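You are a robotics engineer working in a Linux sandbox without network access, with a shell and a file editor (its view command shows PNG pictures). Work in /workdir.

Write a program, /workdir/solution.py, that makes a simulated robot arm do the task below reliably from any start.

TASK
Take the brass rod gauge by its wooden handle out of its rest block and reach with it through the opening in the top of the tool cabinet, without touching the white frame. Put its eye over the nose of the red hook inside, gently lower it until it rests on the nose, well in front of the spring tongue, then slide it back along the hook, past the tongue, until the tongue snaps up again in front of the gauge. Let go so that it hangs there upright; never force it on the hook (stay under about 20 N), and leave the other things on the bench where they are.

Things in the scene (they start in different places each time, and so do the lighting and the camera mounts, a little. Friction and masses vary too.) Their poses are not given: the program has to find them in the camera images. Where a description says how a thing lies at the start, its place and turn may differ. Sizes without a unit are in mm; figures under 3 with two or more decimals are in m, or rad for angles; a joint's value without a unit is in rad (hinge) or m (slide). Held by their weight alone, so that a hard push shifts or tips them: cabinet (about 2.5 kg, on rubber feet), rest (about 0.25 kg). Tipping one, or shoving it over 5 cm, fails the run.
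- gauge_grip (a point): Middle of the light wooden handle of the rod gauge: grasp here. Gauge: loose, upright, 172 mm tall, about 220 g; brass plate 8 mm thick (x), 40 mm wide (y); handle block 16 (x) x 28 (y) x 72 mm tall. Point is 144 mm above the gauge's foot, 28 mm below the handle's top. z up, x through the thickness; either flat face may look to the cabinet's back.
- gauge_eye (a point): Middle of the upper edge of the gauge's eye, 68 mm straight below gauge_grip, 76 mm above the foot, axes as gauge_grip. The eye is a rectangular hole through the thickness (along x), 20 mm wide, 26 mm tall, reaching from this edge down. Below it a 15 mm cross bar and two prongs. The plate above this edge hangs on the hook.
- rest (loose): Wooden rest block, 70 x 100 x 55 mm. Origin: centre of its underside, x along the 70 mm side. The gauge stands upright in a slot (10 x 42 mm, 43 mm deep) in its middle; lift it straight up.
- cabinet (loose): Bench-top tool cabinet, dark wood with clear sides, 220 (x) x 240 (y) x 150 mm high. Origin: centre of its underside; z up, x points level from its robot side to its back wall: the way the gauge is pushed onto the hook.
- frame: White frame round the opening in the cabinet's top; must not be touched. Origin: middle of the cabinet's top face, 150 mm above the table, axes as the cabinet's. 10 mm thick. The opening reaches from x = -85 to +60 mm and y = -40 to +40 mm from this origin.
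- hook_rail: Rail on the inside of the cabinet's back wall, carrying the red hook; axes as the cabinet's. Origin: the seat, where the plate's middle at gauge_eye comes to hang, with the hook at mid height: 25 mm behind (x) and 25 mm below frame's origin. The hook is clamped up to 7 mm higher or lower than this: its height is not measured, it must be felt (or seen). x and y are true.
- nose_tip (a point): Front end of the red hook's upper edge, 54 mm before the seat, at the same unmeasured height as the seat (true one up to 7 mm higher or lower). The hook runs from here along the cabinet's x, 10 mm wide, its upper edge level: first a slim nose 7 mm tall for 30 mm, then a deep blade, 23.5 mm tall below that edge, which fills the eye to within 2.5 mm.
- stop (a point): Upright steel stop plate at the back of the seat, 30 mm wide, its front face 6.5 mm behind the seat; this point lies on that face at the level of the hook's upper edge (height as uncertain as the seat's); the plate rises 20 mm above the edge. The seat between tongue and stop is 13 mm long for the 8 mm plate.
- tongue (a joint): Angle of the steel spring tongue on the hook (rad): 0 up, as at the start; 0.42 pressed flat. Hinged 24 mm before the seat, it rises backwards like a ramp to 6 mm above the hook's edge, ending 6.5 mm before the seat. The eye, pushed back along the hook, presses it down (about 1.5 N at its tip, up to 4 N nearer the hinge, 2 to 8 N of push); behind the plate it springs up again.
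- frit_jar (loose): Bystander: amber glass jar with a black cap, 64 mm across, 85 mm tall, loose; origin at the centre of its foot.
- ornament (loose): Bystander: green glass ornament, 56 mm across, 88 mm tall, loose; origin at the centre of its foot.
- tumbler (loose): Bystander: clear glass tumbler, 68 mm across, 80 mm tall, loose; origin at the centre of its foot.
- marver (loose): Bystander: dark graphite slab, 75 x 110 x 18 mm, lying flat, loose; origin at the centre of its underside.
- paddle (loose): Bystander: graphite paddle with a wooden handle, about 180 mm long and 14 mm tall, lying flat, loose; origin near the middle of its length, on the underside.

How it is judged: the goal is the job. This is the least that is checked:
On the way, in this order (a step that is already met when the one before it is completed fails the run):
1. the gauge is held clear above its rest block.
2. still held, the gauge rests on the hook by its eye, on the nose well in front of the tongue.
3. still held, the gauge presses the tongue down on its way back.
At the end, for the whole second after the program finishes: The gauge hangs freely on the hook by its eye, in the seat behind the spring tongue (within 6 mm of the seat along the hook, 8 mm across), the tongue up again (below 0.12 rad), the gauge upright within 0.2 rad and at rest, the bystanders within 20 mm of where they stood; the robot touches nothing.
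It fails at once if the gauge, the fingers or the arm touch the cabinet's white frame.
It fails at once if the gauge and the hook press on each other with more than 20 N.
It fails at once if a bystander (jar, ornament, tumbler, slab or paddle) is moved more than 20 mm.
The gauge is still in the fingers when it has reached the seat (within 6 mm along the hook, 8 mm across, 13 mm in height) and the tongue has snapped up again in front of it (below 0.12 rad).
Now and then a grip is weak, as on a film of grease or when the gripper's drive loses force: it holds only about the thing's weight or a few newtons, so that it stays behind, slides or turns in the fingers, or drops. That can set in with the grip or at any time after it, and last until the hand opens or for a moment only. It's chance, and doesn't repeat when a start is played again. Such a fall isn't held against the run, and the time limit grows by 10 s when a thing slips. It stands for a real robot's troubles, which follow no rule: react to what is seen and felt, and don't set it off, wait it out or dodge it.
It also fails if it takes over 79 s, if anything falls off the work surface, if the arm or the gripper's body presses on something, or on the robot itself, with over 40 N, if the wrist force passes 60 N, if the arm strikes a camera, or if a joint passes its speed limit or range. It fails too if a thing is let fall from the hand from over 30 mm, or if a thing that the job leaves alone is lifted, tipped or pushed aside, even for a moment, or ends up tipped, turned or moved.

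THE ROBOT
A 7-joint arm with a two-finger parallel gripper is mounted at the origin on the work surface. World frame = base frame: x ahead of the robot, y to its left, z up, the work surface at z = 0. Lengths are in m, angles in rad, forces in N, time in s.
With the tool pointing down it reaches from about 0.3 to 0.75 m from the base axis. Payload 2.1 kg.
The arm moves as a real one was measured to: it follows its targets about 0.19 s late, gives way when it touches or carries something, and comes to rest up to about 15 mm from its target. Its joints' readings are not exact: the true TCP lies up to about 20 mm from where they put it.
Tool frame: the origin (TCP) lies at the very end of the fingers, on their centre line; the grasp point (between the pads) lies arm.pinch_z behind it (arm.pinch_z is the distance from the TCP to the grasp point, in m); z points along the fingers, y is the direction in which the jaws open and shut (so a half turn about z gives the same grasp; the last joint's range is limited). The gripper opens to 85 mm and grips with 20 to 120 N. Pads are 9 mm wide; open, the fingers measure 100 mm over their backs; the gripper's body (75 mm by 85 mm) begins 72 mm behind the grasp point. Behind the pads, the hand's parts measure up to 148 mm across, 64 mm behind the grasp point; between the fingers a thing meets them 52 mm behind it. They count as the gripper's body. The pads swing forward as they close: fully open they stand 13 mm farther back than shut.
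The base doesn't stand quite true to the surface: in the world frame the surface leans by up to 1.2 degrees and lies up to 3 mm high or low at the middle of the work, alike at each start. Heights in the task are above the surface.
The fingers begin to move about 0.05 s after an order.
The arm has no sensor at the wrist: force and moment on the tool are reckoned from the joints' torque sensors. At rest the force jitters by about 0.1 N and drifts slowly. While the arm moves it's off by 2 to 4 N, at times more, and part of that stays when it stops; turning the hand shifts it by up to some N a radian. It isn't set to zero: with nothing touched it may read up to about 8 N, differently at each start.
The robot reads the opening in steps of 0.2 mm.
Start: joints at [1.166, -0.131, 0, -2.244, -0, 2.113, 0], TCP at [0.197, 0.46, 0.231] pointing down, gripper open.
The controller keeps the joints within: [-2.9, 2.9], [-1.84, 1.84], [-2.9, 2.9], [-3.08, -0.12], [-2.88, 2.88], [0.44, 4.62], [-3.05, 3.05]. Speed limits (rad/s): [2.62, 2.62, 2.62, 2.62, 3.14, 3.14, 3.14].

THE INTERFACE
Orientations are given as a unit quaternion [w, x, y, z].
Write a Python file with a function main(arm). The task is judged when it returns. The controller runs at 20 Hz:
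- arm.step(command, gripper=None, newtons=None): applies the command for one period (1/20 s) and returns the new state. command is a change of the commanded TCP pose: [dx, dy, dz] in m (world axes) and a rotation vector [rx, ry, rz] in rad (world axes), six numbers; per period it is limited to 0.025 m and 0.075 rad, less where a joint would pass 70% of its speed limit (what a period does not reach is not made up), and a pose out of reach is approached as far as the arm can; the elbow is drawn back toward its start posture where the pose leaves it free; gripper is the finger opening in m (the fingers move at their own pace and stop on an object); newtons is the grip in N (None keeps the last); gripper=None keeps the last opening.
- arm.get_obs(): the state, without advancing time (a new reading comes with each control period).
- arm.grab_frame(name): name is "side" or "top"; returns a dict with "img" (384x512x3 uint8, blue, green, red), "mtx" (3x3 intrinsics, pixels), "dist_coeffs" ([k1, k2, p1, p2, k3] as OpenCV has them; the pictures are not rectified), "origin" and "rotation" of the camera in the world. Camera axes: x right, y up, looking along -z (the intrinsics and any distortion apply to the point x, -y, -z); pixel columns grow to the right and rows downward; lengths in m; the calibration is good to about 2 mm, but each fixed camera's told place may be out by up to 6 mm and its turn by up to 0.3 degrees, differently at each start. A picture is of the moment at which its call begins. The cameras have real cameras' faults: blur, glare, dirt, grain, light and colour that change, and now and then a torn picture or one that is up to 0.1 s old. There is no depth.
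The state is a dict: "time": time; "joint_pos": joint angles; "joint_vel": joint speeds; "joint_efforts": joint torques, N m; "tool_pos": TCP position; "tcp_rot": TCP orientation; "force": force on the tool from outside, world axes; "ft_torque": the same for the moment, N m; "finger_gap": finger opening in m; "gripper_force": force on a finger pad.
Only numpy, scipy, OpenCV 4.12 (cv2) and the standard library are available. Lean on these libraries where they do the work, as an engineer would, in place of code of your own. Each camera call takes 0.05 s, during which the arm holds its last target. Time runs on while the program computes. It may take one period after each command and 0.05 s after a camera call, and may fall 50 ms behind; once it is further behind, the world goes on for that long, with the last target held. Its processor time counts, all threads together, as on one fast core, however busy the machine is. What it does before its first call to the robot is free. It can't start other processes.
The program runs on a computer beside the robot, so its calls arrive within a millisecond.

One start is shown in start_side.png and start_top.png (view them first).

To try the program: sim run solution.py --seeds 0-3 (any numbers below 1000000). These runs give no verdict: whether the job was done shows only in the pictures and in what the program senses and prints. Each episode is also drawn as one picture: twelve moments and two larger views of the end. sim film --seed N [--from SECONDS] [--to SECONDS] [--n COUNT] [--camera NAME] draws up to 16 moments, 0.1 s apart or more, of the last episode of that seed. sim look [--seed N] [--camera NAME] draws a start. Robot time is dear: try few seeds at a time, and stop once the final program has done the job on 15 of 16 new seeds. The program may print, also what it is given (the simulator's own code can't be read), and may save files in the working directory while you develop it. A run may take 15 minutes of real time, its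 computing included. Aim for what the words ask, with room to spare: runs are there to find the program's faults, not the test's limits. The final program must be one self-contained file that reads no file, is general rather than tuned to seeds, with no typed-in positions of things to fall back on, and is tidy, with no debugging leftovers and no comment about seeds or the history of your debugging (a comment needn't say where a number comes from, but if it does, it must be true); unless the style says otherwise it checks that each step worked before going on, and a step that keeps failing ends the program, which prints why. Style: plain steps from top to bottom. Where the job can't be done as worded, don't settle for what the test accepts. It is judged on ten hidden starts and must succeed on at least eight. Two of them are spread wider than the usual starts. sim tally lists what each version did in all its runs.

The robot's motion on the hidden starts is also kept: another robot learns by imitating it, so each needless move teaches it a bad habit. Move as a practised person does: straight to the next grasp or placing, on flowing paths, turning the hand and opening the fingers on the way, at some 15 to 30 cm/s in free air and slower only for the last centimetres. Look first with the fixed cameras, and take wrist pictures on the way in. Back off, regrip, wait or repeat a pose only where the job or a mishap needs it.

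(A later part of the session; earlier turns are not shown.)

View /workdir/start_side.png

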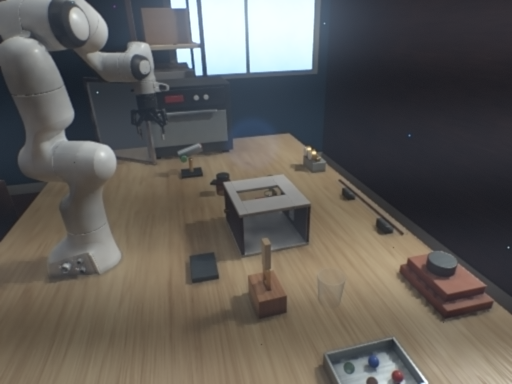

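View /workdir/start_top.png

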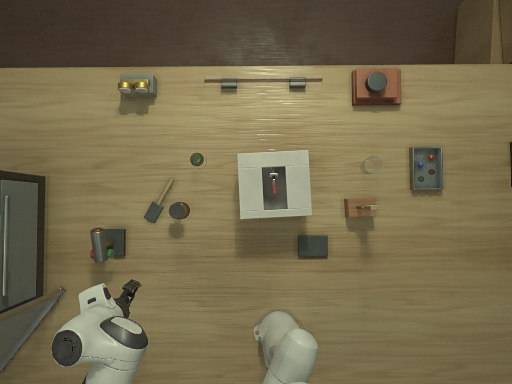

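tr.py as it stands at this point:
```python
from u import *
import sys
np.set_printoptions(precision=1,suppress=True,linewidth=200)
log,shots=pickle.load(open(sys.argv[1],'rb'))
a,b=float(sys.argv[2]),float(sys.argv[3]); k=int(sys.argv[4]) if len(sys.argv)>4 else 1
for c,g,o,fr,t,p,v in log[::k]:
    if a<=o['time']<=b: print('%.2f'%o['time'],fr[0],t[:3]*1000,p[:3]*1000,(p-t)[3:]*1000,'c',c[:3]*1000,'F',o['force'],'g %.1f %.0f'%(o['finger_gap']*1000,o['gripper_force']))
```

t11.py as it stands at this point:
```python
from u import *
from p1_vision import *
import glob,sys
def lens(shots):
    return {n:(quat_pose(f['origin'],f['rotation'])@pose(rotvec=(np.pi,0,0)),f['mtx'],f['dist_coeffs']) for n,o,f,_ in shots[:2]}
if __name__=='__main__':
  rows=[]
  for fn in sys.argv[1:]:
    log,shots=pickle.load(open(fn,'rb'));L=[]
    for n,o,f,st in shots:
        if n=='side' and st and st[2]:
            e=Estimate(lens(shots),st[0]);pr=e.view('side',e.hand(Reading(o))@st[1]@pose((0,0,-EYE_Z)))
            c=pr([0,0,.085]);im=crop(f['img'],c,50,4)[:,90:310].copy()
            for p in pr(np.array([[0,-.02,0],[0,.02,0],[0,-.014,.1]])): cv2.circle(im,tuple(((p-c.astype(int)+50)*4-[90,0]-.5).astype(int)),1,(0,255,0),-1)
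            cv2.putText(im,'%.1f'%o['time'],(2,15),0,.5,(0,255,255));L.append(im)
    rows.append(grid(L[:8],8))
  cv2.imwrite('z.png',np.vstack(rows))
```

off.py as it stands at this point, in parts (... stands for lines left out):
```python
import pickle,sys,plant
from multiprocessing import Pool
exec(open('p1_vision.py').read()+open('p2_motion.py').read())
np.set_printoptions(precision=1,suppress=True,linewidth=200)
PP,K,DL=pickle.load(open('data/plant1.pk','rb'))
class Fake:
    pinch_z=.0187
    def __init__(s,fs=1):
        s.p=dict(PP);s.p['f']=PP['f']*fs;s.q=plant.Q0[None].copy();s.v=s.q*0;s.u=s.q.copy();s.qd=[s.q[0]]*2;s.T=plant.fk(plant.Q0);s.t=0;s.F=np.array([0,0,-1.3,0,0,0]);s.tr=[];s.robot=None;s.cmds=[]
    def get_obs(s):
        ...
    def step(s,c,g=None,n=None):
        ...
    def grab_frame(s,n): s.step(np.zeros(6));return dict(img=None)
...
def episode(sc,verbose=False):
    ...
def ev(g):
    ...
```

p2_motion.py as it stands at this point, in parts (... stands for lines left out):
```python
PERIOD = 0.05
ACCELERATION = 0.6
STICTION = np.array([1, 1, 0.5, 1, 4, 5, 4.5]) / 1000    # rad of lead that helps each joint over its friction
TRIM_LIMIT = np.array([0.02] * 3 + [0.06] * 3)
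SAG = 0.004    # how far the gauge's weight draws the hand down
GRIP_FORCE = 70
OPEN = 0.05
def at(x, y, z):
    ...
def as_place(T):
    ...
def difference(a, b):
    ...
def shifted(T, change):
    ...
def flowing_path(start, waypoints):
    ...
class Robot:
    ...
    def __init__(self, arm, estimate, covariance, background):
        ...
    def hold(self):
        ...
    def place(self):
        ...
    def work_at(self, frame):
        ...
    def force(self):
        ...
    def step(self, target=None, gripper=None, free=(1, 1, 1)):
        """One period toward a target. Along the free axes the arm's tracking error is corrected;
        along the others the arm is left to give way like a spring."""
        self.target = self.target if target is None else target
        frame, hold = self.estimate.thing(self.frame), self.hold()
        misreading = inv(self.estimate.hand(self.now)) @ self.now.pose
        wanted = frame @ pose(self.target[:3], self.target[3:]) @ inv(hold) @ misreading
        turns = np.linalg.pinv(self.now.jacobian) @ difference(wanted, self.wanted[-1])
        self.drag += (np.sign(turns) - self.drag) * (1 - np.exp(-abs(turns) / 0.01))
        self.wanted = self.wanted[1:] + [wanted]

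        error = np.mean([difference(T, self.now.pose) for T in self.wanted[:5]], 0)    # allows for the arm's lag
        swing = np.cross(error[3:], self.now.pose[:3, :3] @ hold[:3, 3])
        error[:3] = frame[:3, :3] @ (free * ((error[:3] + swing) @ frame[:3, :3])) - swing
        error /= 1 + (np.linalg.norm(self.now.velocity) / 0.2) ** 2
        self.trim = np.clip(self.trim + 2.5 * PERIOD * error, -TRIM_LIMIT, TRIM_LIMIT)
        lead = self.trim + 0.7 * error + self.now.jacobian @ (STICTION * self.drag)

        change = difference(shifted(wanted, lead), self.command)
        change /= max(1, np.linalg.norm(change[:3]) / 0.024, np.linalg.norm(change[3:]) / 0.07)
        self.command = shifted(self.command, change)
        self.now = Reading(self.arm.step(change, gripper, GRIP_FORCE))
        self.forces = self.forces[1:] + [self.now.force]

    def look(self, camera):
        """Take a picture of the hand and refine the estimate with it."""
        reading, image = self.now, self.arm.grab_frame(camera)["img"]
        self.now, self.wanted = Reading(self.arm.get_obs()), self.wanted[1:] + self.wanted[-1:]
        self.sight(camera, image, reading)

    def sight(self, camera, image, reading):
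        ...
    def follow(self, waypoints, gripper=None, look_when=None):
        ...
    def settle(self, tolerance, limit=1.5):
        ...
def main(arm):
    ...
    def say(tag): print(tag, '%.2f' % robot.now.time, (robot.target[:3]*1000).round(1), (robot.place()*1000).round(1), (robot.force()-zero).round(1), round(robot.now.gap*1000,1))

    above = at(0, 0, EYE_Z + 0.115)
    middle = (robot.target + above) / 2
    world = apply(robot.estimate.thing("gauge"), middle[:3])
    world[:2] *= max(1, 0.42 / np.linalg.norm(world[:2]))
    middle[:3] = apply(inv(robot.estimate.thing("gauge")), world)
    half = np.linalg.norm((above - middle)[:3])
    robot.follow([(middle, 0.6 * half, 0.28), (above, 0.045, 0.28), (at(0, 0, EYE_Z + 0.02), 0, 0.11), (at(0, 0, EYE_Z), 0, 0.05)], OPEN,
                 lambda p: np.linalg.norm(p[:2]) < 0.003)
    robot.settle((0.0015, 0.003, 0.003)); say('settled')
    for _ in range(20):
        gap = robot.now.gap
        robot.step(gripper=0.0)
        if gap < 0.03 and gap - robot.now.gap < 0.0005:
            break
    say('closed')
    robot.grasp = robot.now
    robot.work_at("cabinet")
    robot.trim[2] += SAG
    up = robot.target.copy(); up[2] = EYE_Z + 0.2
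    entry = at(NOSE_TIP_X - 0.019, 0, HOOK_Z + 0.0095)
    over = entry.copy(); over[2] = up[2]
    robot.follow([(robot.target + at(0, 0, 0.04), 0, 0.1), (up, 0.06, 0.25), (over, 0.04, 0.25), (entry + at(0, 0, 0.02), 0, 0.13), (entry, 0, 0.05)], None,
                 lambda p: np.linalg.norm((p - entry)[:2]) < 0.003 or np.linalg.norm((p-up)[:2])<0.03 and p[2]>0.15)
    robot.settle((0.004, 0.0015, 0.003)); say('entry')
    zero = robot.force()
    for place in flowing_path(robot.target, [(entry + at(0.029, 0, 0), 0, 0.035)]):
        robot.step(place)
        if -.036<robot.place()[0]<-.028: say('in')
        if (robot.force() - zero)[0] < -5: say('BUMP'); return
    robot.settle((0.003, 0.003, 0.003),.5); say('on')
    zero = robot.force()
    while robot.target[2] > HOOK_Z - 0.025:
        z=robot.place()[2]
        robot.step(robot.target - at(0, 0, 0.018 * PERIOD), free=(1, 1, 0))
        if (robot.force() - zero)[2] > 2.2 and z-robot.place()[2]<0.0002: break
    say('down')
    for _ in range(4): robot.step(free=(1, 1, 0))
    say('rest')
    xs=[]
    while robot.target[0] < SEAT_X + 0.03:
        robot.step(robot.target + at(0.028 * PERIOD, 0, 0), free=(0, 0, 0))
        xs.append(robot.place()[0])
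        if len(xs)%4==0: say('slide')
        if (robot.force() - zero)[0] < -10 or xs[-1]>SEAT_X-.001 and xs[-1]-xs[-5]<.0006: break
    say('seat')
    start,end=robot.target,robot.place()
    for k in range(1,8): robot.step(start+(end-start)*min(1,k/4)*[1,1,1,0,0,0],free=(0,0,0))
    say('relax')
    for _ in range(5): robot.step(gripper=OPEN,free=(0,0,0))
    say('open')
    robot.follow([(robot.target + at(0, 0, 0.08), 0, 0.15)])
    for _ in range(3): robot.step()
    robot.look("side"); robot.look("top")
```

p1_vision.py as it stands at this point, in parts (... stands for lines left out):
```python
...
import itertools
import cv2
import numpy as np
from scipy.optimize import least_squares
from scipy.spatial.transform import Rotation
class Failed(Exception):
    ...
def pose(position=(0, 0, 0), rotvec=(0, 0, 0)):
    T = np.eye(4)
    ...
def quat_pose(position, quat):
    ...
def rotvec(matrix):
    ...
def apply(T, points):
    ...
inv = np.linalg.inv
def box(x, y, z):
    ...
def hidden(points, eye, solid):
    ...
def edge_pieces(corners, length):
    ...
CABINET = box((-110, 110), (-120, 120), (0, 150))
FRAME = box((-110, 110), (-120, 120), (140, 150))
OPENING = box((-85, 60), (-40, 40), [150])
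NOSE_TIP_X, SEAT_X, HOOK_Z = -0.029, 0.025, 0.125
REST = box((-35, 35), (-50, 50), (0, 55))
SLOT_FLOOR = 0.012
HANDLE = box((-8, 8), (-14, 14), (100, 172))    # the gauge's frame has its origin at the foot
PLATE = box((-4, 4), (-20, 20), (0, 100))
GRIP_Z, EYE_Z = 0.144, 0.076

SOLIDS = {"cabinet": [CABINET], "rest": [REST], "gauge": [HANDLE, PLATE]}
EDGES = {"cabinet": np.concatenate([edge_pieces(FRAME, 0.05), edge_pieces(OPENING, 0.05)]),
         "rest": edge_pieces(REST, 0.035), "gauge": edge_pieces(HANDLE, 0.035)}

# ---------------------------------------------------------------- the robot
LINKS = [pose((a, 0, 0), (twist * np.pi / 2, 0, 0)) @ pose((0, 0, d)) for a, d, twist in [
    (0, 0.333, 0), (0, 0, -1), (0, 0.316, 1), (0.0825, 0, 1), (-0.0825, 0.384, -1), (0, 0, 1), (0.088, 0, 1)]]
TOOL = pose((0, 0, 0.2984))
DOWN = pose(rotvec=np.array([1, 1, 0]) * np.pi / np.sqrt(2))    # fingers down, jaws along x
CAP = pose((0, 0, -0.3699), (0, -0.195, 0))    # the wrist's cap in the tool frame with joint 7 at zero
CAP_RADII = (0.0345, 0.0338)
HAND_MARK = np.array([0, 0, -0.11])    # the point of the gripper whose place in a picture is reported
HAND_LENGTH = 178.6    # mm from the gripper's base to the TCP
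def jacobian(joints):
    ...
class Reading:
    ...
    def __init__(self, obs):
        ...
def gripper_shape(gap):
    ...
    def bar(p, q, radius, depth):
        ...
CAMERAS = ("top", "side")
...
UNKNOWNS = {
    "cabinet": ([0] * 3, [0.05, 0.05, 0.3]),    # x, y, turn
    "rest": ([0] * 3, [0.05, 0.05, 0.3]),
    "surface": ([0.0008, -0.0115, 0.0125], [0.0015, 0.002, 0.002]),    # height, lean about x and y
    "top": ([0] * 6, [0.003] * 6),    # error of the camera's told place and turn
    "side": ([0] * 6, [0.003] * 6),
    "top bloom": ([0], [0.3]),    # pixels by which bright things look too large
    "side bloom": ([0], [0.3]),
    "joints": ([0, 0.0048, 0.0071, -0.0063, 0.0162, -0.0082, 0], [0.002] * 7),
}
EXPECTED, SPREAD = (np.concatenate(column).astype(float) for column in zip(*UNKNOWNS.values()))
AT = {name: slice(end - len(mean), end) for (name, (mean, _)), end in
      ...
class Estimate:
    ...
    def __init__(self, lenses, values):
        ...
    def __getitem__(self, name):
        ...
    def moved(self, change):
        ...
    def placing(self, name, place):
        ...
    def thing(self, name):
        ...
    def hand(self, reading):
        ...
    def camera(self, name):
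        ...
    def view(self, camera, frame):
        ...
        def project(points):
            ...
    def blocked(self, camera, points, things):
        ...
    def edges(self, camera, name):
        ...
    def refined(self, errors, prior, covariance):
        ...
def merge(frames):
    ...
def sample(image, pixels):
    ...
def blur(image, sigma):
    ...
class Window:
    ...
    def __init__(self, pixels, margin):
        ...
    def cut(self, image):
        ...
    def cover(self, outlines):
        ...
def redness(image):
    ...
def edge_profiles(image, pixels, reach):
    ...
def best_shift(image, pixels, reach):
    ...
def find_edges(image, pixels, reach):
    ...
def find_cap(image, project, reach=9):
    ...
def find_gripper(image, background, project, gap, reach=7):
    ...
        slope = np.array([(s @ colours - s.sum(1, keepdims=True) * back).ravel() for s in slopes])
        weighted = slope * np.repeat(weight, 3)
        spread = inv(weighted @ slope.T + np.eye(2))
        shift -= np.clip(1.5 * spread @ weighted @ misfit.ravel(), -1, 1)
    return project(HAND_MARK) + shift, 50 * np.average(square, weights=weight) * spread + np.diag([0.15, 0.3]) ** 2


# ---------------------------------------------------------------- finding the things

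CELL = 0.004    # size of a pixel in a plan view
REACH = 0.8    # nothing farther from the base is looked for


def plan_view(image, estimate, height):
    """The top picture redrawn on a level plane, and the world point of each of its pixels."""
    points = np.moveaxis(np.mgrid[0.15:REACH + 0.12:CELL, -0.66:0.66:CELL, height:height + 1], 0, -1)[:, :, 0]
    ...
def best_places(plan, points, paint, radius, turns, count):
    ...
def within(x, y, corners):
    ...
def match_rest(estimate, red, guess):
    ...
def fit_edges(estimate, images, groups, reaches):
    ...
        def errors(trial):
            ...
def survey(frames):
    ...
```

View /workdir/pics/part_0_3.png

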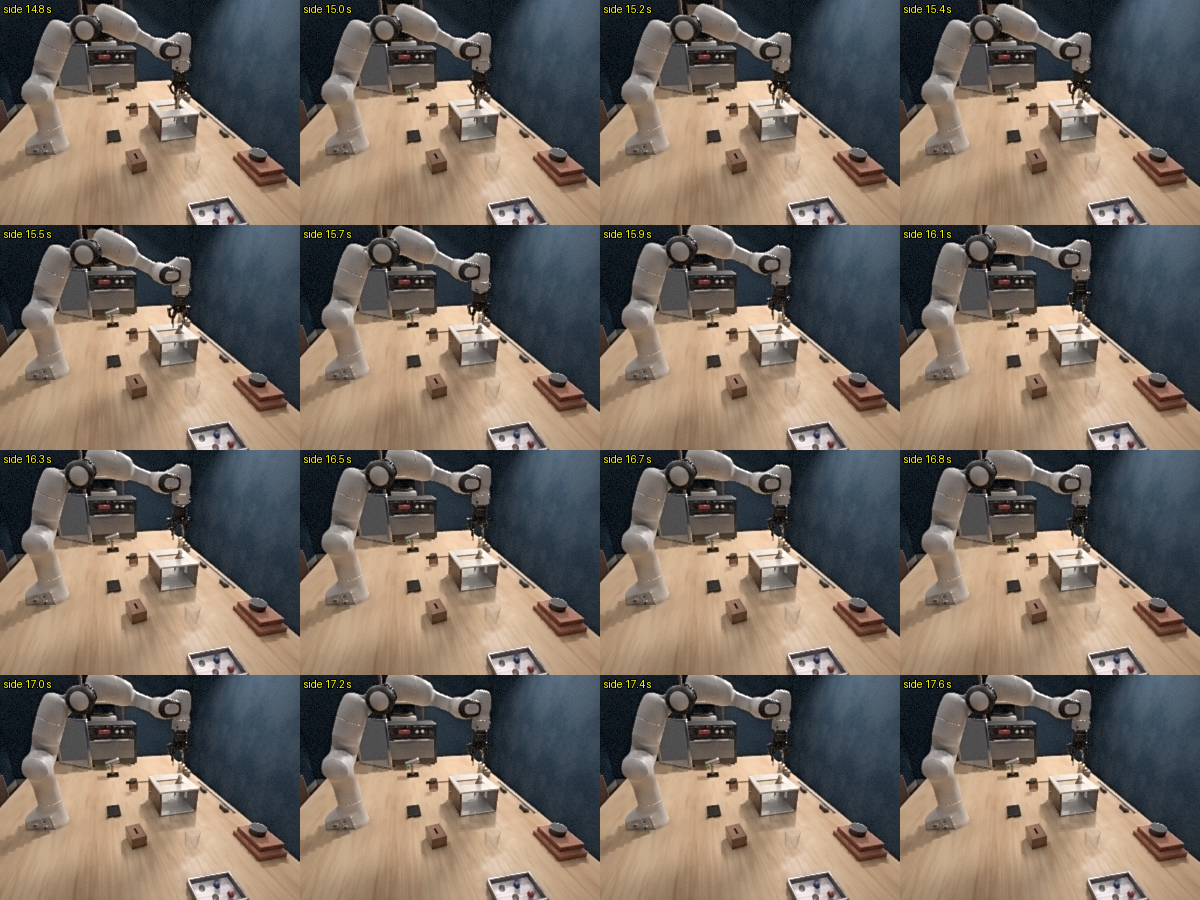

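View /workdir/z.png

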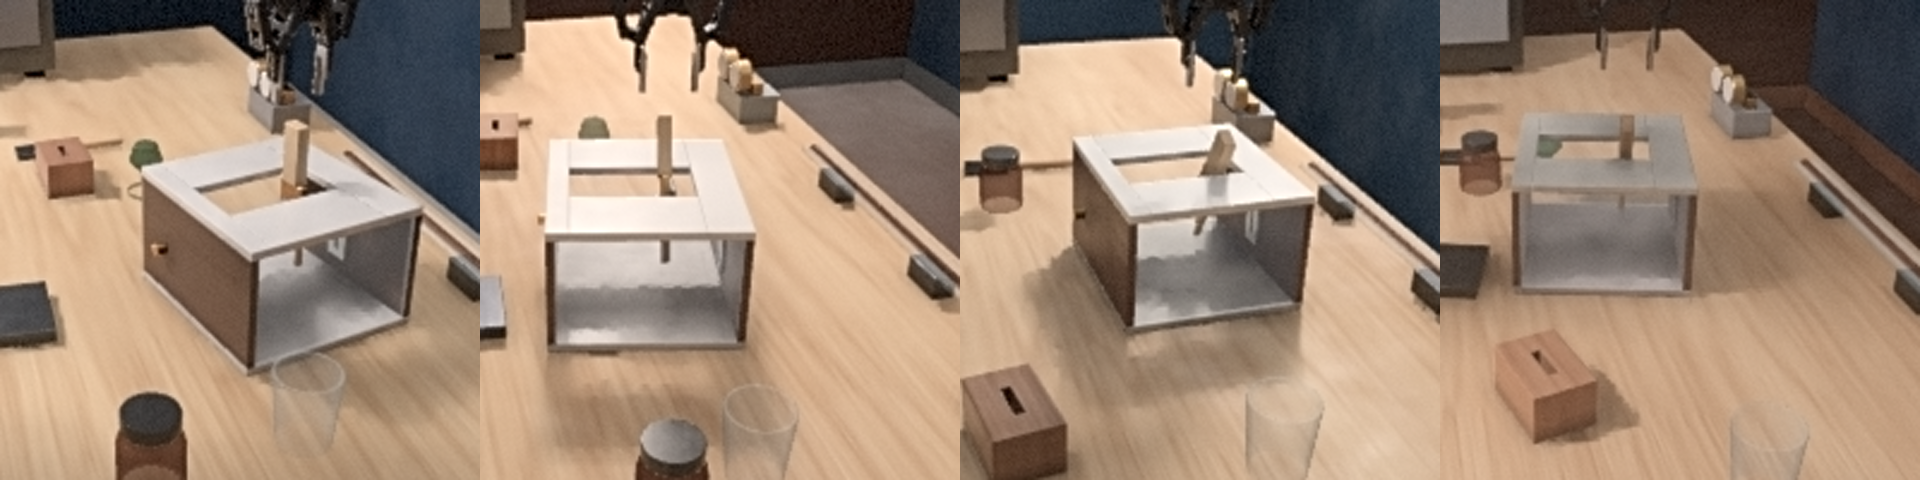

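```bash
cd /workdir; python3 - <<'E'
s=open('p2_motion.py').read()
s=s.replace("at(0.028 * PERIOD, 0, 0), free=(0, 0, 0))","at(0.028 * PERIOD, 0, 0), free=(0, 1, 0))").replace("        if len(xs)%4==0: say('slide')\n","").replace("        if -.036<robot.place()[0]<-.028: say('in')\n","")
s=s.replace("""    start,end=robot.target,robot.place()
    for k in range(1,8): robot.step(start+(end-start)*min(1,k/4)*[1,1,1,0,0,0],free=(0,0,0))
""","""    robot.relax()
""").replace("    for _ in range(5): robot.step(gripper=OPEN,free=(0,0,0))","    for _ in range(5): robot.coast(np.zeros(6),OPEN)")
s=s.replace("""        change = difference(shifted(wanted, lead), self.command)
""","""        self.coast(difference(shifted(wanted, lead), self.command), gripper)

    def coast(self, change, gripper=None):
""")
s=s.replace("    def look(self","""    def relax(self):
        \"\"\"Take the load off the arm's spring, so that the hand stays put when it lets go.\"\"\"
        self.trim = at(0, 0, 0.002)
        change = difference(shifted(self.now.pose, self.trim), self.command)
        for share in (0.2, 0.3, 0.3, 0.2, 0, 0):
            self.coast(share * change)
        self.target, self.wanted, self.drag = self.place(), [self.now.pose] * 8, np.zeros(7)

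    def look(self""")
open('p2_motion.py','w').write(s)
s=s.replace("""    zero = robot.force()
    while robot.target[2] > HOOK_Z""","""    ys=[]
    for goal in (.013,-.013):
        Y=[]
        for p in flowing_path(robot.target,[(at(robot.target[0],goal,robot.target[2]),0,.02)]): robot.step(p,free=(1,0,1));Y.append(robot.place()[1]*1000)
        for _ in range(8): robot.step(free=(1,0,1));Y.append(robot.place()[1]*1000)
        print(np.round(Y[::3],1));ys.append(Y[-1]);say('side')
    print('CENTRE',np.mean(ys),'WIDTH',ys[0]-ys[1])
    robot.follow([(at(robot.target[0],0,robot.target[2]),0,.03)]);robot.settle((.003,.001,.003))
    zero = robot.force()
    while robot.target[2] > HOOK_Z""")
open('probe.py','w').write(open('p1_vision.py').read()+s+open('p3_dev.py').read())
E
sim run probe.py --seeds 3-10 | grep -vE "drawn|printed|settled|  on |rest "
```

```text
seed 3: ran (22.18 s, 0.63 s of it while the program computed)
  peaks (forces smoothed over 0.04 s; joint_speed as a share of its limit): {'wrist_N': 6.11, 'joint_speed': 0.27}
    closed 5.73 [ 0.  0. 76.] [ 0.   0.1 76.8  0.4  1.8  0. ] [1.1 0.8 1.2] 14.4
    entry 10.03 [-48.    0.  134.5] [-49.1  -0.  137.1   2.4   4.2  -0.8] [ 0.3  0.6 -0.5] 14.4
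    [0.3 0.5 2.  4.8 6.5 6.7 6.6 6.6]
    side 12.23 [-19.   13.  134.5] [-18.4   6.5 134.3  -5.3  -1.5   0.9] [-0.2 -1.7 -2.2] 14.4
    [ 6.5  6.4  5.8  3.6  0.2 -3.1 -4.2 -4.5 -4.7 -5.  -5.1 -5.1 -5.1]
    side 14.13 [-19.  -13.  134.5] [-18.4  -5.1 134.    5.1   0.7  -0.3] [-0.4  5.1 -3.1] 14.4
    CENTRE 0.6757788419152573 WIDTH 11.640318589757978
    down 16.78 [-19.    0.  110.2] [-20.   -0.3 121.8  -0.2   3.1  -0.2] [-1.2 -0.6  3. ] 14.4
    seat 19.13 [ 41.2   0.  110.2] [ 28.2   0.  122.1  -1.3  10.5  -3.7] [-2.4 -0.2  5.9] 14.4
    relax 19.43 [ 28.    0.  122.1] [ 28.    0.  122.1  -1.5  14.8  -3.7] [-2.  -0.3  5.9] 14.4
    open 19.68 [ 28.    0.  122.1] [ 27.7  -0.  121.8  -1.5  15.5  -3.7] [ 1.3 -0.8  3.3] 42.8
    saved data/r_22637265461.pkl
seed 4: ran (21.67 s, 0.57 s of it while the program computed)
  peaks (forces smoothed over 0.04 s; joint_speed as a share of its limit): {'wrist_N': 6.45, 'joint_speed': 0.28}
    closed 5.62 [ 0.  0. 76.] [ 0.3 -0.6 76.5 -0.7  1.9 -0.3] [-0.6 -0.6  1.8] 14.4
    entry 9.87 [-48.    0.  134.5] [-49.1   0.  137.    2.1   5.   -1.4] [-0.6 -2.  -2.3] 14.4
    [1.1 1.4 3.6 6.8 6.8 7.  7.  7. ]
    side 12.07 [-19.   13.  134.5] [-18.4   7.  133.9  -4.6   0.2   3.2] [-2.2 -0.6  0.7] 14.4
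    [ 7.   6.8  6.5  5.6  3.2  0.7 -1.6 -3.9 -4.1 -4.4 -4.5 -4.5 -4.5]
    side 13.97 [-19.  -13.  134.5] [-19.   -4.5 135.9   3.3   1.5  -0.7] [-1.1  6.   1.4] 14.4
    CENTRE 1.2199238671967865 WIDTH 11.51734047817402
    down 16.42 [-19.    0.  121.9] [-20.1  -0.6 127.8  -2.    4.1  -0. ] [-2.2 -1.4  2.6] 14.4
    seat 18.67 [ 38.4   0.  121.9] [ 29.2  -0.5 128.   -8.7   7.6   1.2] [-4.6 -0.2  3.7] 14.4
    relax 18.97 [ 29.   -0.4 128. ] [ 29.   -0.4 128.   -9.6  10.4   1.7] [-4.  -0.5  3.6] 14.4
    open 19.22 [ 29.   -0.4 128. ] [ 28.8  -0.5 127.8  -9.8  10.8   1.7] [-0.5 -1.   0.8] 42.8
    saved data/r_22641989650.pkl
seed 5: ran (22.42 s, 0.67 s of it while the program computed)
  peaks (forces smoothed over 0.04 s; joint_speed as a share of its limit): {'wrist_N': 6.02, 'joint_speed': 0.24}
    closed 6.16 [ 0.  0. 76.] [ 1.8  1.8 75.2  9.5 -1.4 -0.8] [ 2.1 -3.   4.1] 14.4
    entry 10.36 [-48.    0.  134.5] [-49.9  -0.3 136.7  -0.1   1.6  -0.6] [ 1.4 -3.1 -2.8] 14.4
    [1.4 1.7 3.9 6.1 6.3 6.5 6.5 6.4]
    side 12.56 [-19.   13.  134.5] [-18.1   6.4 134.3  -4.7  -2.2   0.6] [-1.4 -2.1 -0.2] 14.4
    [ 6.4  6.2  5.8  4.7  1.7 -1.8 -4.5 -4.7 -5.  -5.2 -5.4 -5.4 -5.4]
    side 14.46 [-19.  -13.  134.5] [-17.7  -5.4 133.9   4.2   0.7  -0.1] [-1.2  3.5 -1.5] 14.4
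    CENTRE 0.5174453510837731 WIDTH 11.804526607556195
    down 17.06 [-19.    0.  108.4] [-20.   -0.2 120.   -0.1   0.9  -0.1] [-1.1 -0.1  6.1] 14.4
    seat 19.36 [ 39.8   0.  108.4] [ 28.3   0.4 120.1  -1.    9.   -3.5] [-4.6  1.2  7.6] 14.4
    relax 19.66 [ 28.1   0.4 120.1] [ 28.1   0.4 120.1  -1.4  13.1  -2.9] [-3.5  1.   7.4] 14.4
    open 19.91 [ 28.1   0.4 120.1] [ 27.8   0.4 119.9  -1.5  13.7  -2.9] [-0.2  0.8  4.7] 42.8
    saved data/r_22646059688.pkl
seed 6: ran (19.57 s, 0.57 s of it while the program computed)
  peaks (forces smoothed over 0.04 s; joint_speed as a share of its limit): {'wrist_N': 6.23, 'joint_speed': 0.25}
    closed 4.02 [ 0.  0. 76.] [ 1.  -0.  76.3 -2.4 -0.2 -0.2] [-2.7  2.8  2.2] 14.4
    entry 8.72 [-48.    0.  134.5] [-49.2  -0.2 136.7  -2.    3.1   0.2] [-3.1  4.2 -1. ] 14.4
    [0.3 0.2 1.7 4.2 4.1 4.4 4.4 4.4]
    side 10.92 [-19.   13.  134.5] [-17.6   4.4 134.1  -1.2  -2.8   2.6] [ 0.5 -5.  -0.2] 14.4
    [ 4.4  4.2  4.   3.7  3.3  1.5 -1.2 -4.4 -6.9 -6.9 -7.  -7.  -6.9]
    side 12.82 [-19.  -13.  134.5] [-19.4  -6.9 134.6   3.6   0.5  -0.2] [-0.2  0.6 -0.6] 14.4
    CENTRE -1.2927953034766264 WIDTH 11.302741433957582
    down 14.22 [-19.    0.  123.7] [-19.5  -0.6 132.5   3.    4.7   0.8] [ 0.4 -0.1  3.4] 14.4
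    seat 16.57 [ 41.2   0.  123.7] [ 28.2  -0.4 132.6  -1.7   9.4  -0.6] [-3.8  1.5  6. ] 14.4
    relax 16.87 [ 27.9  -0.4 132.6] [ 27.9  -0.4 132.6  -1.4  12.7  -0.7] [-2.5  1.3  5.7] 14.4
    open 17.12 [ 27.9  -0.4 132.6] [ 27.7   0.  132.3  -1.2  13.3   0.1] [0.6 1.4 2.5] 42.8
    saved data/r_22641580645.pkl
seed 7: ran (19.59 s, 0.69 s of it while the program computed)
  peaks (forces smoothed over 0.04 s; joint_speed as a share of its limit): {'wrist_N': 5.73, 'joint_speed': 0.27}
    closed 4.39 [ 0.  0. 76.] [-0.1 -0.4 76.5 -1.6 -0.6  0.6] [-1.6 -1.1  1.6] 14.4
    entry 8.24 [-48.    0.  134.5] [-49.2   0.1 137.2  -1.8   4.3  -0.5] [ 0.5 -2.  -2.7] 14.4
    [1.7 2.1 5.1 5.3 5.6 5.9 6.  5.9]
    side 10.44 [-19.   13.  134.5] [-18.6   5.9 133.9  -1.7   1.8   1.9] [-1.1 -3.   1.3] 14.4
    [ 6.   5.9  5.6  5.3  5.1  4.8  4.4  3.1  0.7 -1.9 -4.6 -5.3 -5.3]
    side 12.34 [-19.  -13.  134.5] [-19.8  -5.3 135.1   0.3   4.5  -1.1] [ 1.9  0.5 -0.3] 14.4
    CENTRE 0.31253469519700827 WIDTH 11.258862654102256
    down 14.29 [-19.    0.  113.8] [-18.7  -0.1 124.1   0.2  -2.    0.7] [-1.  -1.   2.4] 14.4
    seat 16.54 [ 38.4   0.  113.8] [ 27.7  -0.2 124.3  -4.3   8.3  -0.5] [-5.   0.1  5.1] 14.4
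    relax 16.84 [ 27.4  -0.1 124.3] [ 27.4  -0.1 124.3  -5.2  12.7  -0. ] [-4.6 -0.8  4.5] 14.4
    open 17.09 [ 27.4  -0.1 124.3] [ 27.2  -0.1 124.   -5.4  13.3   0. ] [-1.5 -0.6  2. ] 42.8
    saved data/r_22669193463.pkl
seed 8: ran (23.42 s, 0.57 s of it while the program computed)
  peaks (forces smoothed over 0.04 s; joint_speed as a share of its limit): {'wrist_N': 6.73, 'joint_speed': 0.36}
    closed 6.47 [ 0.  0. 76.] [ 1.3 -0.2 75.3  1.   0.8  4.5] [ 1.  -1.   6.3] 14.4
    entry 11.37 [-48.    0.  134.5] [-49.5  -0.9 137.4  -1.3   1.2  -0.8] [ 3.  -0.3 -0.2] 14.4
    [-0.1 -0.   1.1  3.6  6.2  6.4  6.4  6.4]
    side 13.57 [-19.   13.  134.5] [-18.5   6.3 134.2  -7.2  -1.4   1.7] [ 0.8 -2.2 -0.6] 14.4
    [ 6.2  6.2  5.3  2.6 -0.3 -3.2 -4.2 -4.4 -4.6 -4.9 -4.9 -4.9 -4.9]
    side 15.47 [-19.  -13.  134.5] [-18.4  -4.8 134.    7.1   0.2  -0.3] [ 1.5  3.3 -1.7] 14.4
    CENTRE 0.7166852234352561 WIDTH 11.132208495806884
    down 18.02 [-19.    0.  118.3] [-22.   -0.3 130.7  -1.2   8.   -0. ] [-0.4  0.   2.5] 14.4
    seat 20.42 [ 42.6   0.  118.3] [ 28.6  -0.1 130.9  -1.1  11.   -2.9] [-6.6  0.3  5.9] 14.4
    relax 20.72 [ 28.4  -0.  130.9] [ 28.4  -0.  130.9  -1.3  14.6  -2.9] [-6.1  0.1  5.5] 14.4
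    open 20.97 [ 28.4  -0.  130.9] [ 28.2  -0.3 130.6  -1.4  15.3  -3.3] [-2.9  0.1  2.9] 42.8
    saved data/r_22680886717.pkl
seed 9: ran (20.7 s, 0.6 s of it while the program computed)
  peaks (forces smoothed over 0.04 s; joint_speed as a share of its limit): {'wrist_N': 13.25, 'joint_speed': 0.26}
    closed 4.15 [ 0.  0. 76.] [ 0.7  0.4 76.4 -1.6 -0.7 -0.4] [ 0.3 -0.8 -0. ] 14.4
    entry 8.15 [-48.    0.  134.5] [-49.8  -1.1 137.   -5.    2.    1.1] [-1.3  0.2 -2. ] 0.0
    [ 0.  -0.1  1.6  4.9  8.2 11.4 13.8 14.3]
    side 10.35 [-19.   13.  134.5] [-18.6  14.1 134.4   1.8  -1.5   2.6] [-0.  -0.   0.4] 0.0
    [14.1 14.  12.8 10.3  7.5  4.9  2.1 -0.7 -3.6 -6.3 -8.6 -9.2 -8.6]
    side 12.25 [-19.  -13.  134.5] [-18.7  -8.4 134.1   3.    0.4  -0.5] [-0.3  0.1  0.2] 0.0
    CENTRE 2.8867976107679825 WIDTH 22.523953430658423
    down 14.85 [-19.    0.   99.4] [-19.4  -0.1 108.1  -0.2   1.7   0.1] [ 1.3  0.4 -0.2] 0.0
    seat 17.70 [55.2  0.  99.4] [ 49.6  -0.8 101.8  -4.2  -0.7  -2.6] [0.4 1.2 1. ] 0.0
    relax 18.00 [ 53.5  -0.9 101.2] [ 53.5  -0.9 101.2  -4.3  -0.5  -2.8] [-0.1  1.7  1.3] 0.0
    open 18.25 [ 53.5  -0.9 101.2] [ 40.8  -1.1 100.5  -4.9  28.3  -2.8] [-8.   1.7  5.7] 28.3
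    saved data/r_22691092360.pkl
seed 10: ran (23.07 s, 0.62 s of it while the program computed)
  peaks (forces smoothed over 0.04 s; joint_speed as a share of its limit): {'wrist_N': 6.16, 'joint_speed': 0.28}
    closed 6.72 [ 0.  0. 76.] [ 1.7 -0.5 73.2  1.8  1.2  4.8] [0.3 3.7 4.1] 14.4
    entry 10.77 [-48.    0.  134.5] [-49.9  -1.  137.3  -0.4   2.2  -0.9] [-0.4  3.6  0.3] 14.4
    [0.2 0.4 1.9 5.  7.  7.1 7.2 7.2]
    side 12.97 [-19.   13.  134.5] [-18.    7.2 134.2  -3.5  -2.   -1. ] [ 1.4 -3.8  0.2] 14.4
    [ 7.2  7.1  6.8  6.3  4.5  1.3 -2.3 -3.9 -4.1 -4.3 -4.4 -4.4 -4.5]
    side 14.87 [-19.  -13.  134.5] [-19.   -4.4 134.4   3.4  -0.2  -0.2] [ 1.1  3.6 -0. ] 14.4
    CENTRE 1.3763650869657926 WIDTH 11.580661594430358
    down 17.67 [-19.    0.  115.6] [-18.6  -0.3 125.6  -0.1   4.4  -0.5] [-1.3  0.3  3. ] 14.4
    seat 20.07 [ 42.6   0.  115.6] [ 29.7  -0.3 125.7  -0.7  11.1   0.4] [-5.9  0.2  5.7] 14.4
    relax 20.37 [ 29.5  -0.3 125.7] [ 29.5  -0.3 125.7  -0.6  15.8   0.3] [-5.1  0.3  5.6] 14.4
    open 20.62 [ 29.5  -0.3 125.7] [ 29.2  -0.3 125.3  -0.6  16.7   0.3] [-1.7  0.1  3.1] 42.8
    saved data/r_22684033609.pkl
8 run
```

```bash
cd /workdir; python3 tr.py data/r_22691092360.pkl 4 7.5 2 | cut -c1-150; sim film --seed 9 --from 4.2 --to 7.2 --n 16; python3 t11.py data/r_22691092360.pkl data/r_22637265461.pkl data/r_22641989650.pkl
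```

View /workdir/z.png

```text
4.05 g [ 0.  0. 76.] [ 0.3 -0.6 76. ] [-4.9 -0.3 -0.3] c [-0.1 -0.   0. ] F [ 0.1 -0.5 -2.3] g 21.6 0
4.15 g [ 0.  0. 76.] [ 0.6  0.  76.2] [-2.8 -0.5 -0.4] c [-0.2 -0.1 -0.1] F [ 0.2 -0.6 -1.4] g 14.4 68
4.25 c [-79.4 274.5  89.3] [-79.4 274.6  88. ] [0.4 0.1 0. ] c [-0.3 -0.3  1. ] F [ 0.1 -1.1 -1.5] g 14.4 68
4.35 c [-79.4 274.5  95.1] [-79.3 274.6  88. ] [ 0.9  0.6 -0.4] c [-0.2 -0.2  3.9] F [ 0.5 -0.6 -4.2] g 14.7 54
4.45 c [-79.4 274.5 104.7] [-79.3 274.6  88. ] [ 1.3  1.1 -0.6] c [0.2 0.  5.8] F [-0.2 -0.9 -4.5] g 15.8 10
4.55 c [-79.4 274.5 114.7] [-78.6 275.4  89.5] [ 4.  -0.5 -0.4] c [-0.1 -0.4  6.3] F [-0.3 -1.  -4.2] g 15.8 9
4.65 c [-79.4 274.5 124.7] [-77.7 277.1  95. ] [ 7.9 -2.2  0.7] c [-0.1 -0.6  5.8] F [-0.5 -1.3 -3.5] g 15.8 7
4.75 c [-79.4 274.5 136.5] [-77.4 278.5 105.4] [10.2 -0.8  1.6] c [-0.  -0.5  6.1] F [ 0.1 -1.9 -2.6] g 15.8 5
4.90 c [-79.4 274.5 164.2] [-77.3 279.4 126.1] [14.5  1.6  1.3] c [ 0.1 -0.4 18.2] F [-0.3  0.3 -1.4] g 15.2 9
5.00 c [-79.4 274.5 188.4] [-78.1 279.3 139.5] [16.5  3.1  1.7] c [ 0.2 -0.3 11.2] F [-1.8 -0.8 -2.4] g 0.3 0
5.15 c [-79.3 274.1 221.8] [-79.5 278.6 165.1] [12.2  5.9  6.6] c [ 0.3 -0.5 10.4] F [-1.9 -0.8 -2.9] g 0.0 0
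5.30 c [-78.6 267.3 249.1] [-79.4 279.  198.1] [13.2  5.3 -0.6] c [ 1.7 -5.8 18.6] F [-1.2 -1.  -1.3] g 0.0 0
5.40 c [-77.3 256.  263.4] [-78.7 278.6 221.5] [ 16.4   2.2 -19. ] c [ 1.6 -6.6  5.4] F [ 0.1 -0.4 -2.8] g 0.0 0
5.55 c [-74.4 231.2 274.3] [-78.  270.6 250.9] [ 13.9  -0.7 -55. ] c [ 2.1 -9.1  1.3] F [-1.3 -0.8 -1.4] g 0.0 0
5.65 c [-72.3 212.7 275.9] [-76.5 260.8 264.3] [ 12.7  -2.6 -71.2] c [ 2.5 -9.8  1.3] F [-1.8  0.8 -0.2] g 0.0 0
5.75 c [-69.9 191.2 276. ] [-73.7 244.6 272.2] [  9.1  -2.1 -81.3] c [  2.7 -10.7   0.3] F [-0.3  0.4 -1.9] g 0.0 0
5.85 c [-67.1 167.3 276. ] [-68.5 225.  276.7] [  7.5  -1.4 -93.7] c [  2.4 -12.1   0.3] F [-2.6  0.8 -2.2] g 0.0 0
5.95 c [-64.4 143.2 276. ] [-62.9 203.4 278. ] [   7.6   -1.7 -102.1] c [  2.3 -11.7   0. ] F [-1.8  1.6 -2. ] g 0.0 0
6.05 c [-61.6 119.1 276. ] [-59.3 179.5 277.5] [   6.1    0.2 -105.6] c [  2.5 -11.7   0.1] F [-1.4  1.5 -1.4] g 0.0 0
6.15 c [-58.9  95.  276. ] [-57.3 154.8 276.9] [   4.9    2.3 -107.1] c [  2.6 -11.7   0.1] F [-1.5  0.6 -1.8] g 0.0 0
6.25 c [-56.1  71.1 276. ] [-56.1 130.3 277. ] [   4.9    3.3 -107.1] c [  2.7 -11.6  -0. ] F [ 0.2 -0.1 -2.5] g 0.0 0
6.35 c [-53.7  49.7 276. ] [-55.  106.  277.5] [   5.7    3.1 -102.2] c [ 2.4 -9.9 -0.1] F [-1.7 -0.3 -2.3] g 0.0 0
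6.45 c [-51.8  33.1 275.4] [-53.8  82.2 277.9] [  6.7   2.7 -90. ] c [ 1.9 -7.7 -0.6] F [-0.3  0.8 -2.6] g 0.0 0
6.55 c [-50.1  18.8 271.5] [-52.7  60.  277.9] [  7.8   2.7 -77.6] c [ 1.8 -6.7 -2.6] F [-0.6  1.  -1.3] g 0.0 0
6.65 c [-48.9   7.5 262.1] [-52.2  41.3 277.2] [  8.3   4.  -65.5] c [ 1.4 -5.  -5.5] F [-0.4  1.3 -0.6] g 0.0 0
6.80 c [-48.1   0.4 241.4] [-53.1  20.  271.9] [  6.7   9.8 -38.3] c [  1.8  -3.9 -14.7] F [-0.9  0.1 -1.4] g 0.0 0
6.90 c [-48.    0.  228.1] [-53.2  11.  264.2] [  6.6   9.7 -21.9] c [ 0.8 -0.5 -6.6] F [-1.   0.1 -0.5] g 0.0 0
7.05 c [-48.    0.  208.6] [-52.2   4.5 245.4] [ 6.4  3.5 -7. ] c [ 0.2 -0.2 -6.5] F [-2.2  0.2 -1.1] g 0.0 0
7.20 c [-48.    0.  189.1] [-52.8   2.3 223.6] [ 4.   5.8 -2. ] c [  0.    0.2 -13.1] F [-0.5  0.2 -2.4] g 0.0 0
7.30 c [-48.    0.  176.1] [-53.    1.2 209.4] [ 1.3  8.3 -0.9] c [ 0.5  0.2 -5.6] F [-0.9  1.5 -1.9] g 0.0 0
7.45 c [-48.    0.  158.7] [-51.6  -0.  189.8] [-3.1  5.7  0.1] c [ 0.1  0.2 -4.9] F [-1.1  1.1 -1.2] g 0.0 0
picture: /workdir/pics/part_1_9.png
```

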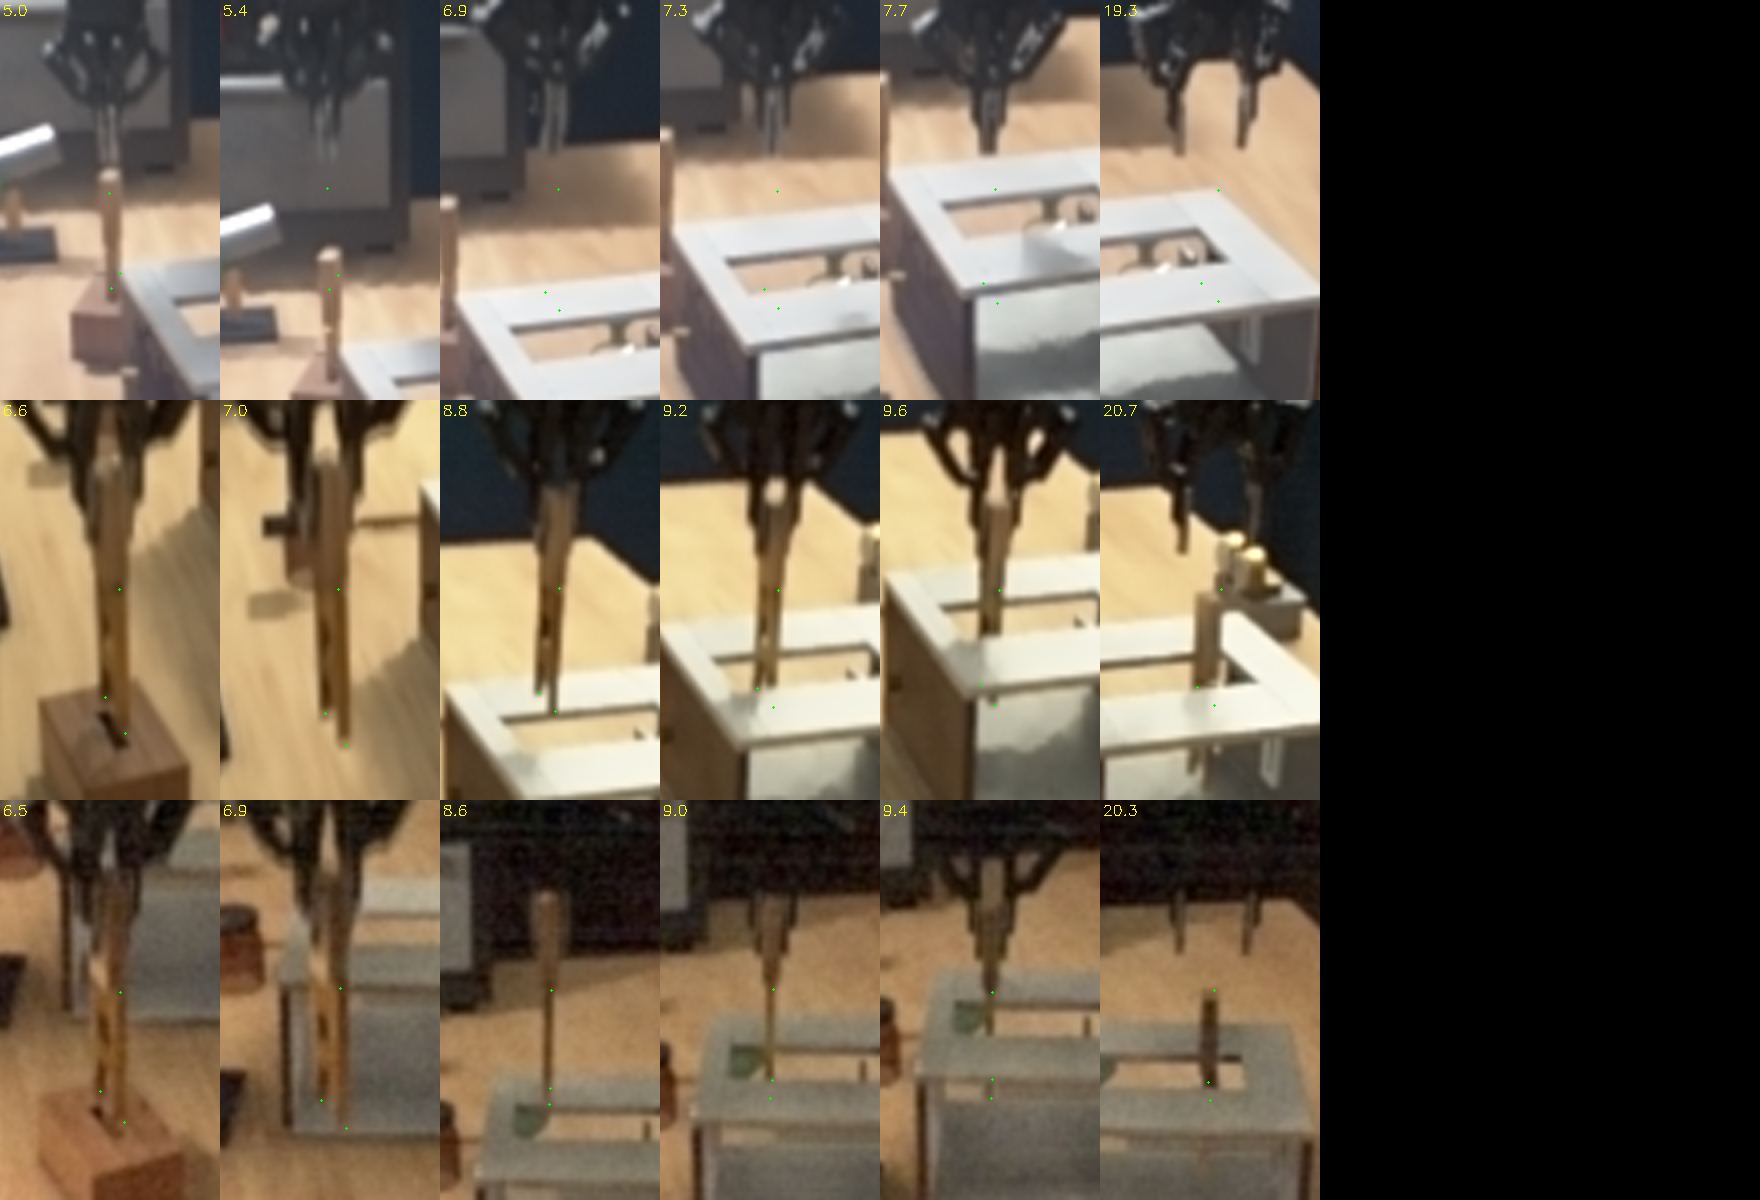

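```bash
cd /workdir; python3 - <<'E'
s=open('p1_vision.py').read()
s=s.replace('''GRIP_Z, EYE_Z''','''BARS = [box((-4, 4), (-20, 20), (76, 100)), box((-4, 4), (-20, 20), (35, 50)),    # the plate round its eye
        box((-4, 4), (-20, -10), (0, 76)), box((-4, 4), (10, 20), (0, 76))]
CABINET_FRONT = [box((-110, 110), (-120, -40), (140, 150)),    # what may hide a gauge in the opening
                 box((-110, -85), (-120, 40), (140, 150)), box((-110, -100), (-120, 120), (0, 140))]
GRIP_Z, EYE_Z''')
s=s.replace('''

# ---------------------------------------------------------------- finding the things''','''

def find_gauge(image, background, project, covers, drops):
    """By which of the drops the gauge sits below its supposed place, and how much of the picture's
    change from the background that explains. Pixels within the outlines in covers are left out."""
    handle, bars = project(HANDLE), [project(bar) for bar in BARS]
    moves = project(np.outer(drops, (0, 0, -1)) + (0, 0, EYE_Z)) - project([0, 0, EYE_Z])
    moves = (moves[:, None] + np.outer([-0.7, 0, 0.7], (1, 0))).reshape(-1, 2)
    outline = np.vstack([handle] + bars)
    window = Window(np.vstack([outline, outline + moves[0], outline + moves[-1]]), 5)
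    wood = window.cover([handle])
    layers = blur(np.dstack([wood, window.cover(bars) * (1 - wood)]), 1.0)
    seen, behind = blur(window.cut(image), 0.6), blur(window.cut(background), 0.6)
    behind *= np.median((seen + 5) / (behind + 5), (0, 1))
    near = window.cover([np.vstack([outline + moves[0] - (2, 0), outline + moves[-1] + (2, 0)])]) > 0
    rows, columns = np.nonzero(near & (blur(window.cover(covers), 1) < 0.15))
    if len(rows) < 30:
        return 0.0, 0.0
    share = sample(layers, np.c_[columns, rows] - moves[:, None])
    change = seen[rows, columns] - behind[rows, columns]
    own = change + share.sum(-1, keepdims=True) * behind[rows, columns]
    across = share.transpose(0, 2, 1)
    misfit = own - share @ np.linalg.solve(across @ share + np.float32(0.01) * np.eye(2, dtype="f"), across @ own)
    cost, empty = (np.log1p(np.einsum("...i,...i", d, d) / 600).sum(-1) for d in (misfit, change))
    return drops[cost.argmin() // 3], 1 - cost.min() / empty


def without_gauge(image, estimate):
    """The side picture with the gauge in its rest painted out."""
    project, mask = estimate.view("side", estimate.thing("gauge")), np.zeros(image.shape[:2], np.uint8)
    for part in (HANDLE, box((-4, 4), (-20, 20), (43, 100))):
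        cv2.fillConvexPoly(mask, cv2.convexHull(np.int32(project(part) + 0.5)), 1)
    return cv2.inpaint(np.uint8(image.clip(0, 255)), cv2.dilate(mask, np.ones((5, 5))), 3, cv2.INPAINT_TELEA)


# ---------------------------------------------------------------- finding the things''')
open('p1_vision.py','w').write(s)
E
cat > t12.py <<'E'
from t11 import *
import time
np.set_printoptions(precision=2,suppress=True,linewidth=200)
for fn in sorted(glob.glob('data/r_*')):
    log,shots=pickle.load(open(fn,'rb'));out=[]
    bg=merge([f for n,o,f,st in shots[:8] if n=='side']);bg=without_gauge(bg,Estimate(lens(shots),log[0][-1]))
    ls=[l for l in log if l[2]['gripper_force']>3]
    for n,o,f,st in shots:
        if n=='side' and st and st[2]:
            e=Estimate(lens(shots),st[0]);r=Reading(o);G=e.hand(r)@st[1]@pose((0,0,-EYE_Z))
            p=(inv(e.thing('cabinet'))@G)[:3,3]
            if abs(p[1])>.06: continue
            if r.gap>.04: G=e.thing('cabinet')@pose(ls[-1][5][:3]-[0,0,EYE_Z]);tag='END'
            else: tag='%3.0f'%(p[2]*1000)
            t=time.time()
            cov=[e.view('side',e.thing('cabinet'))(b) for b in CABINET_FRONT]+[e.view('side',e.hand(r))(q) for l in gripper_shape(r.gap) for q in l]
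            d,g=find_gauge(f['img'],bg,e.view('side',G),cov,np.arange(-.03,.031,.0015))
            out.append('%s:%5.1f %.2f |'%(tag,d*1000,g))
    print(fn[-10:],*out,'%.3f'%(time.time()-t))
E
OMP_NUM_THREADS=1 python3 t12.py
```

```text
647072.pkl 200: -4.5 0.67 | 150:  0.0 0.70 | 104:  0.0 0.67 |  69:  4.5 0.66 |  55:  3.0 0.63 |  55: -1.5 0.60 | END: -1.5 0.47 | 0.005
694848.pkl 182: -3.0 0.52 | 129: -3.0 0.58 |  83:  4.5 0.60 | END: -1.5 0.43 | 0.006
691930.pkl 183: -4.5 0.62 | 125:  9.0 0.56 |  82:  0.0 0.41 | END:  0.0 0.47 | 0.005
696801.pkl 181: -1.5 0.49 | 126: -3.0 0.28 |  82:  1.5 0.26 | END:-30.0 0.30 | 0.004
972170.pkl 178: -7.5 0.70 | 126:  0.0 0.65 |  81:-30.0 0.59 | END: 30.0 -0.09 | 0.005
265461.pkl 178: -7.5 0.70 | 126:  0.0 0.65 |  81:-30.0 0.59 | END:  9.0 0.52 | 0.005
580645.pkl 183: -4.5 0.46 | 125:  0.0 0.22 |  82:  0.0 0.19 | END: 13.5 0.23 | 0.005
989650.pkl 181: -1.5 0.49 | 126: -3.0 0.29 |  82: -3.0 0.31 | END: 18.0 0.34 | 0.004
059688.pkl 185: -7.5 0.58 | 130:  9.0 0.50 |  83: -1.5 0.53 | END: 12.0 0.36 | 0.005
193463.pkl 180: -9.0 0.64 | 127: -4.5 0.65 |  82: -4.5 0.55 | END: 12.0 0.58 | 0.005
886717.pkl 187: -4.5 0.64 | 128: -3.0 0.62 |  84:  1.5 0.50 | END: -3.0 0.33 | 0.005
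033609.pkl 185: -1.5 0.64 | 126: -1.5 0.67 |  82:  0.0 0.79 | END: 15.0 0.56 | 0.005
092360.pkl 183: 30.0 -7.65 | 127:-27.0 -4.40 |  81:  3.0 -1.07 | END:-15.0 -0.96 | 0.005
```

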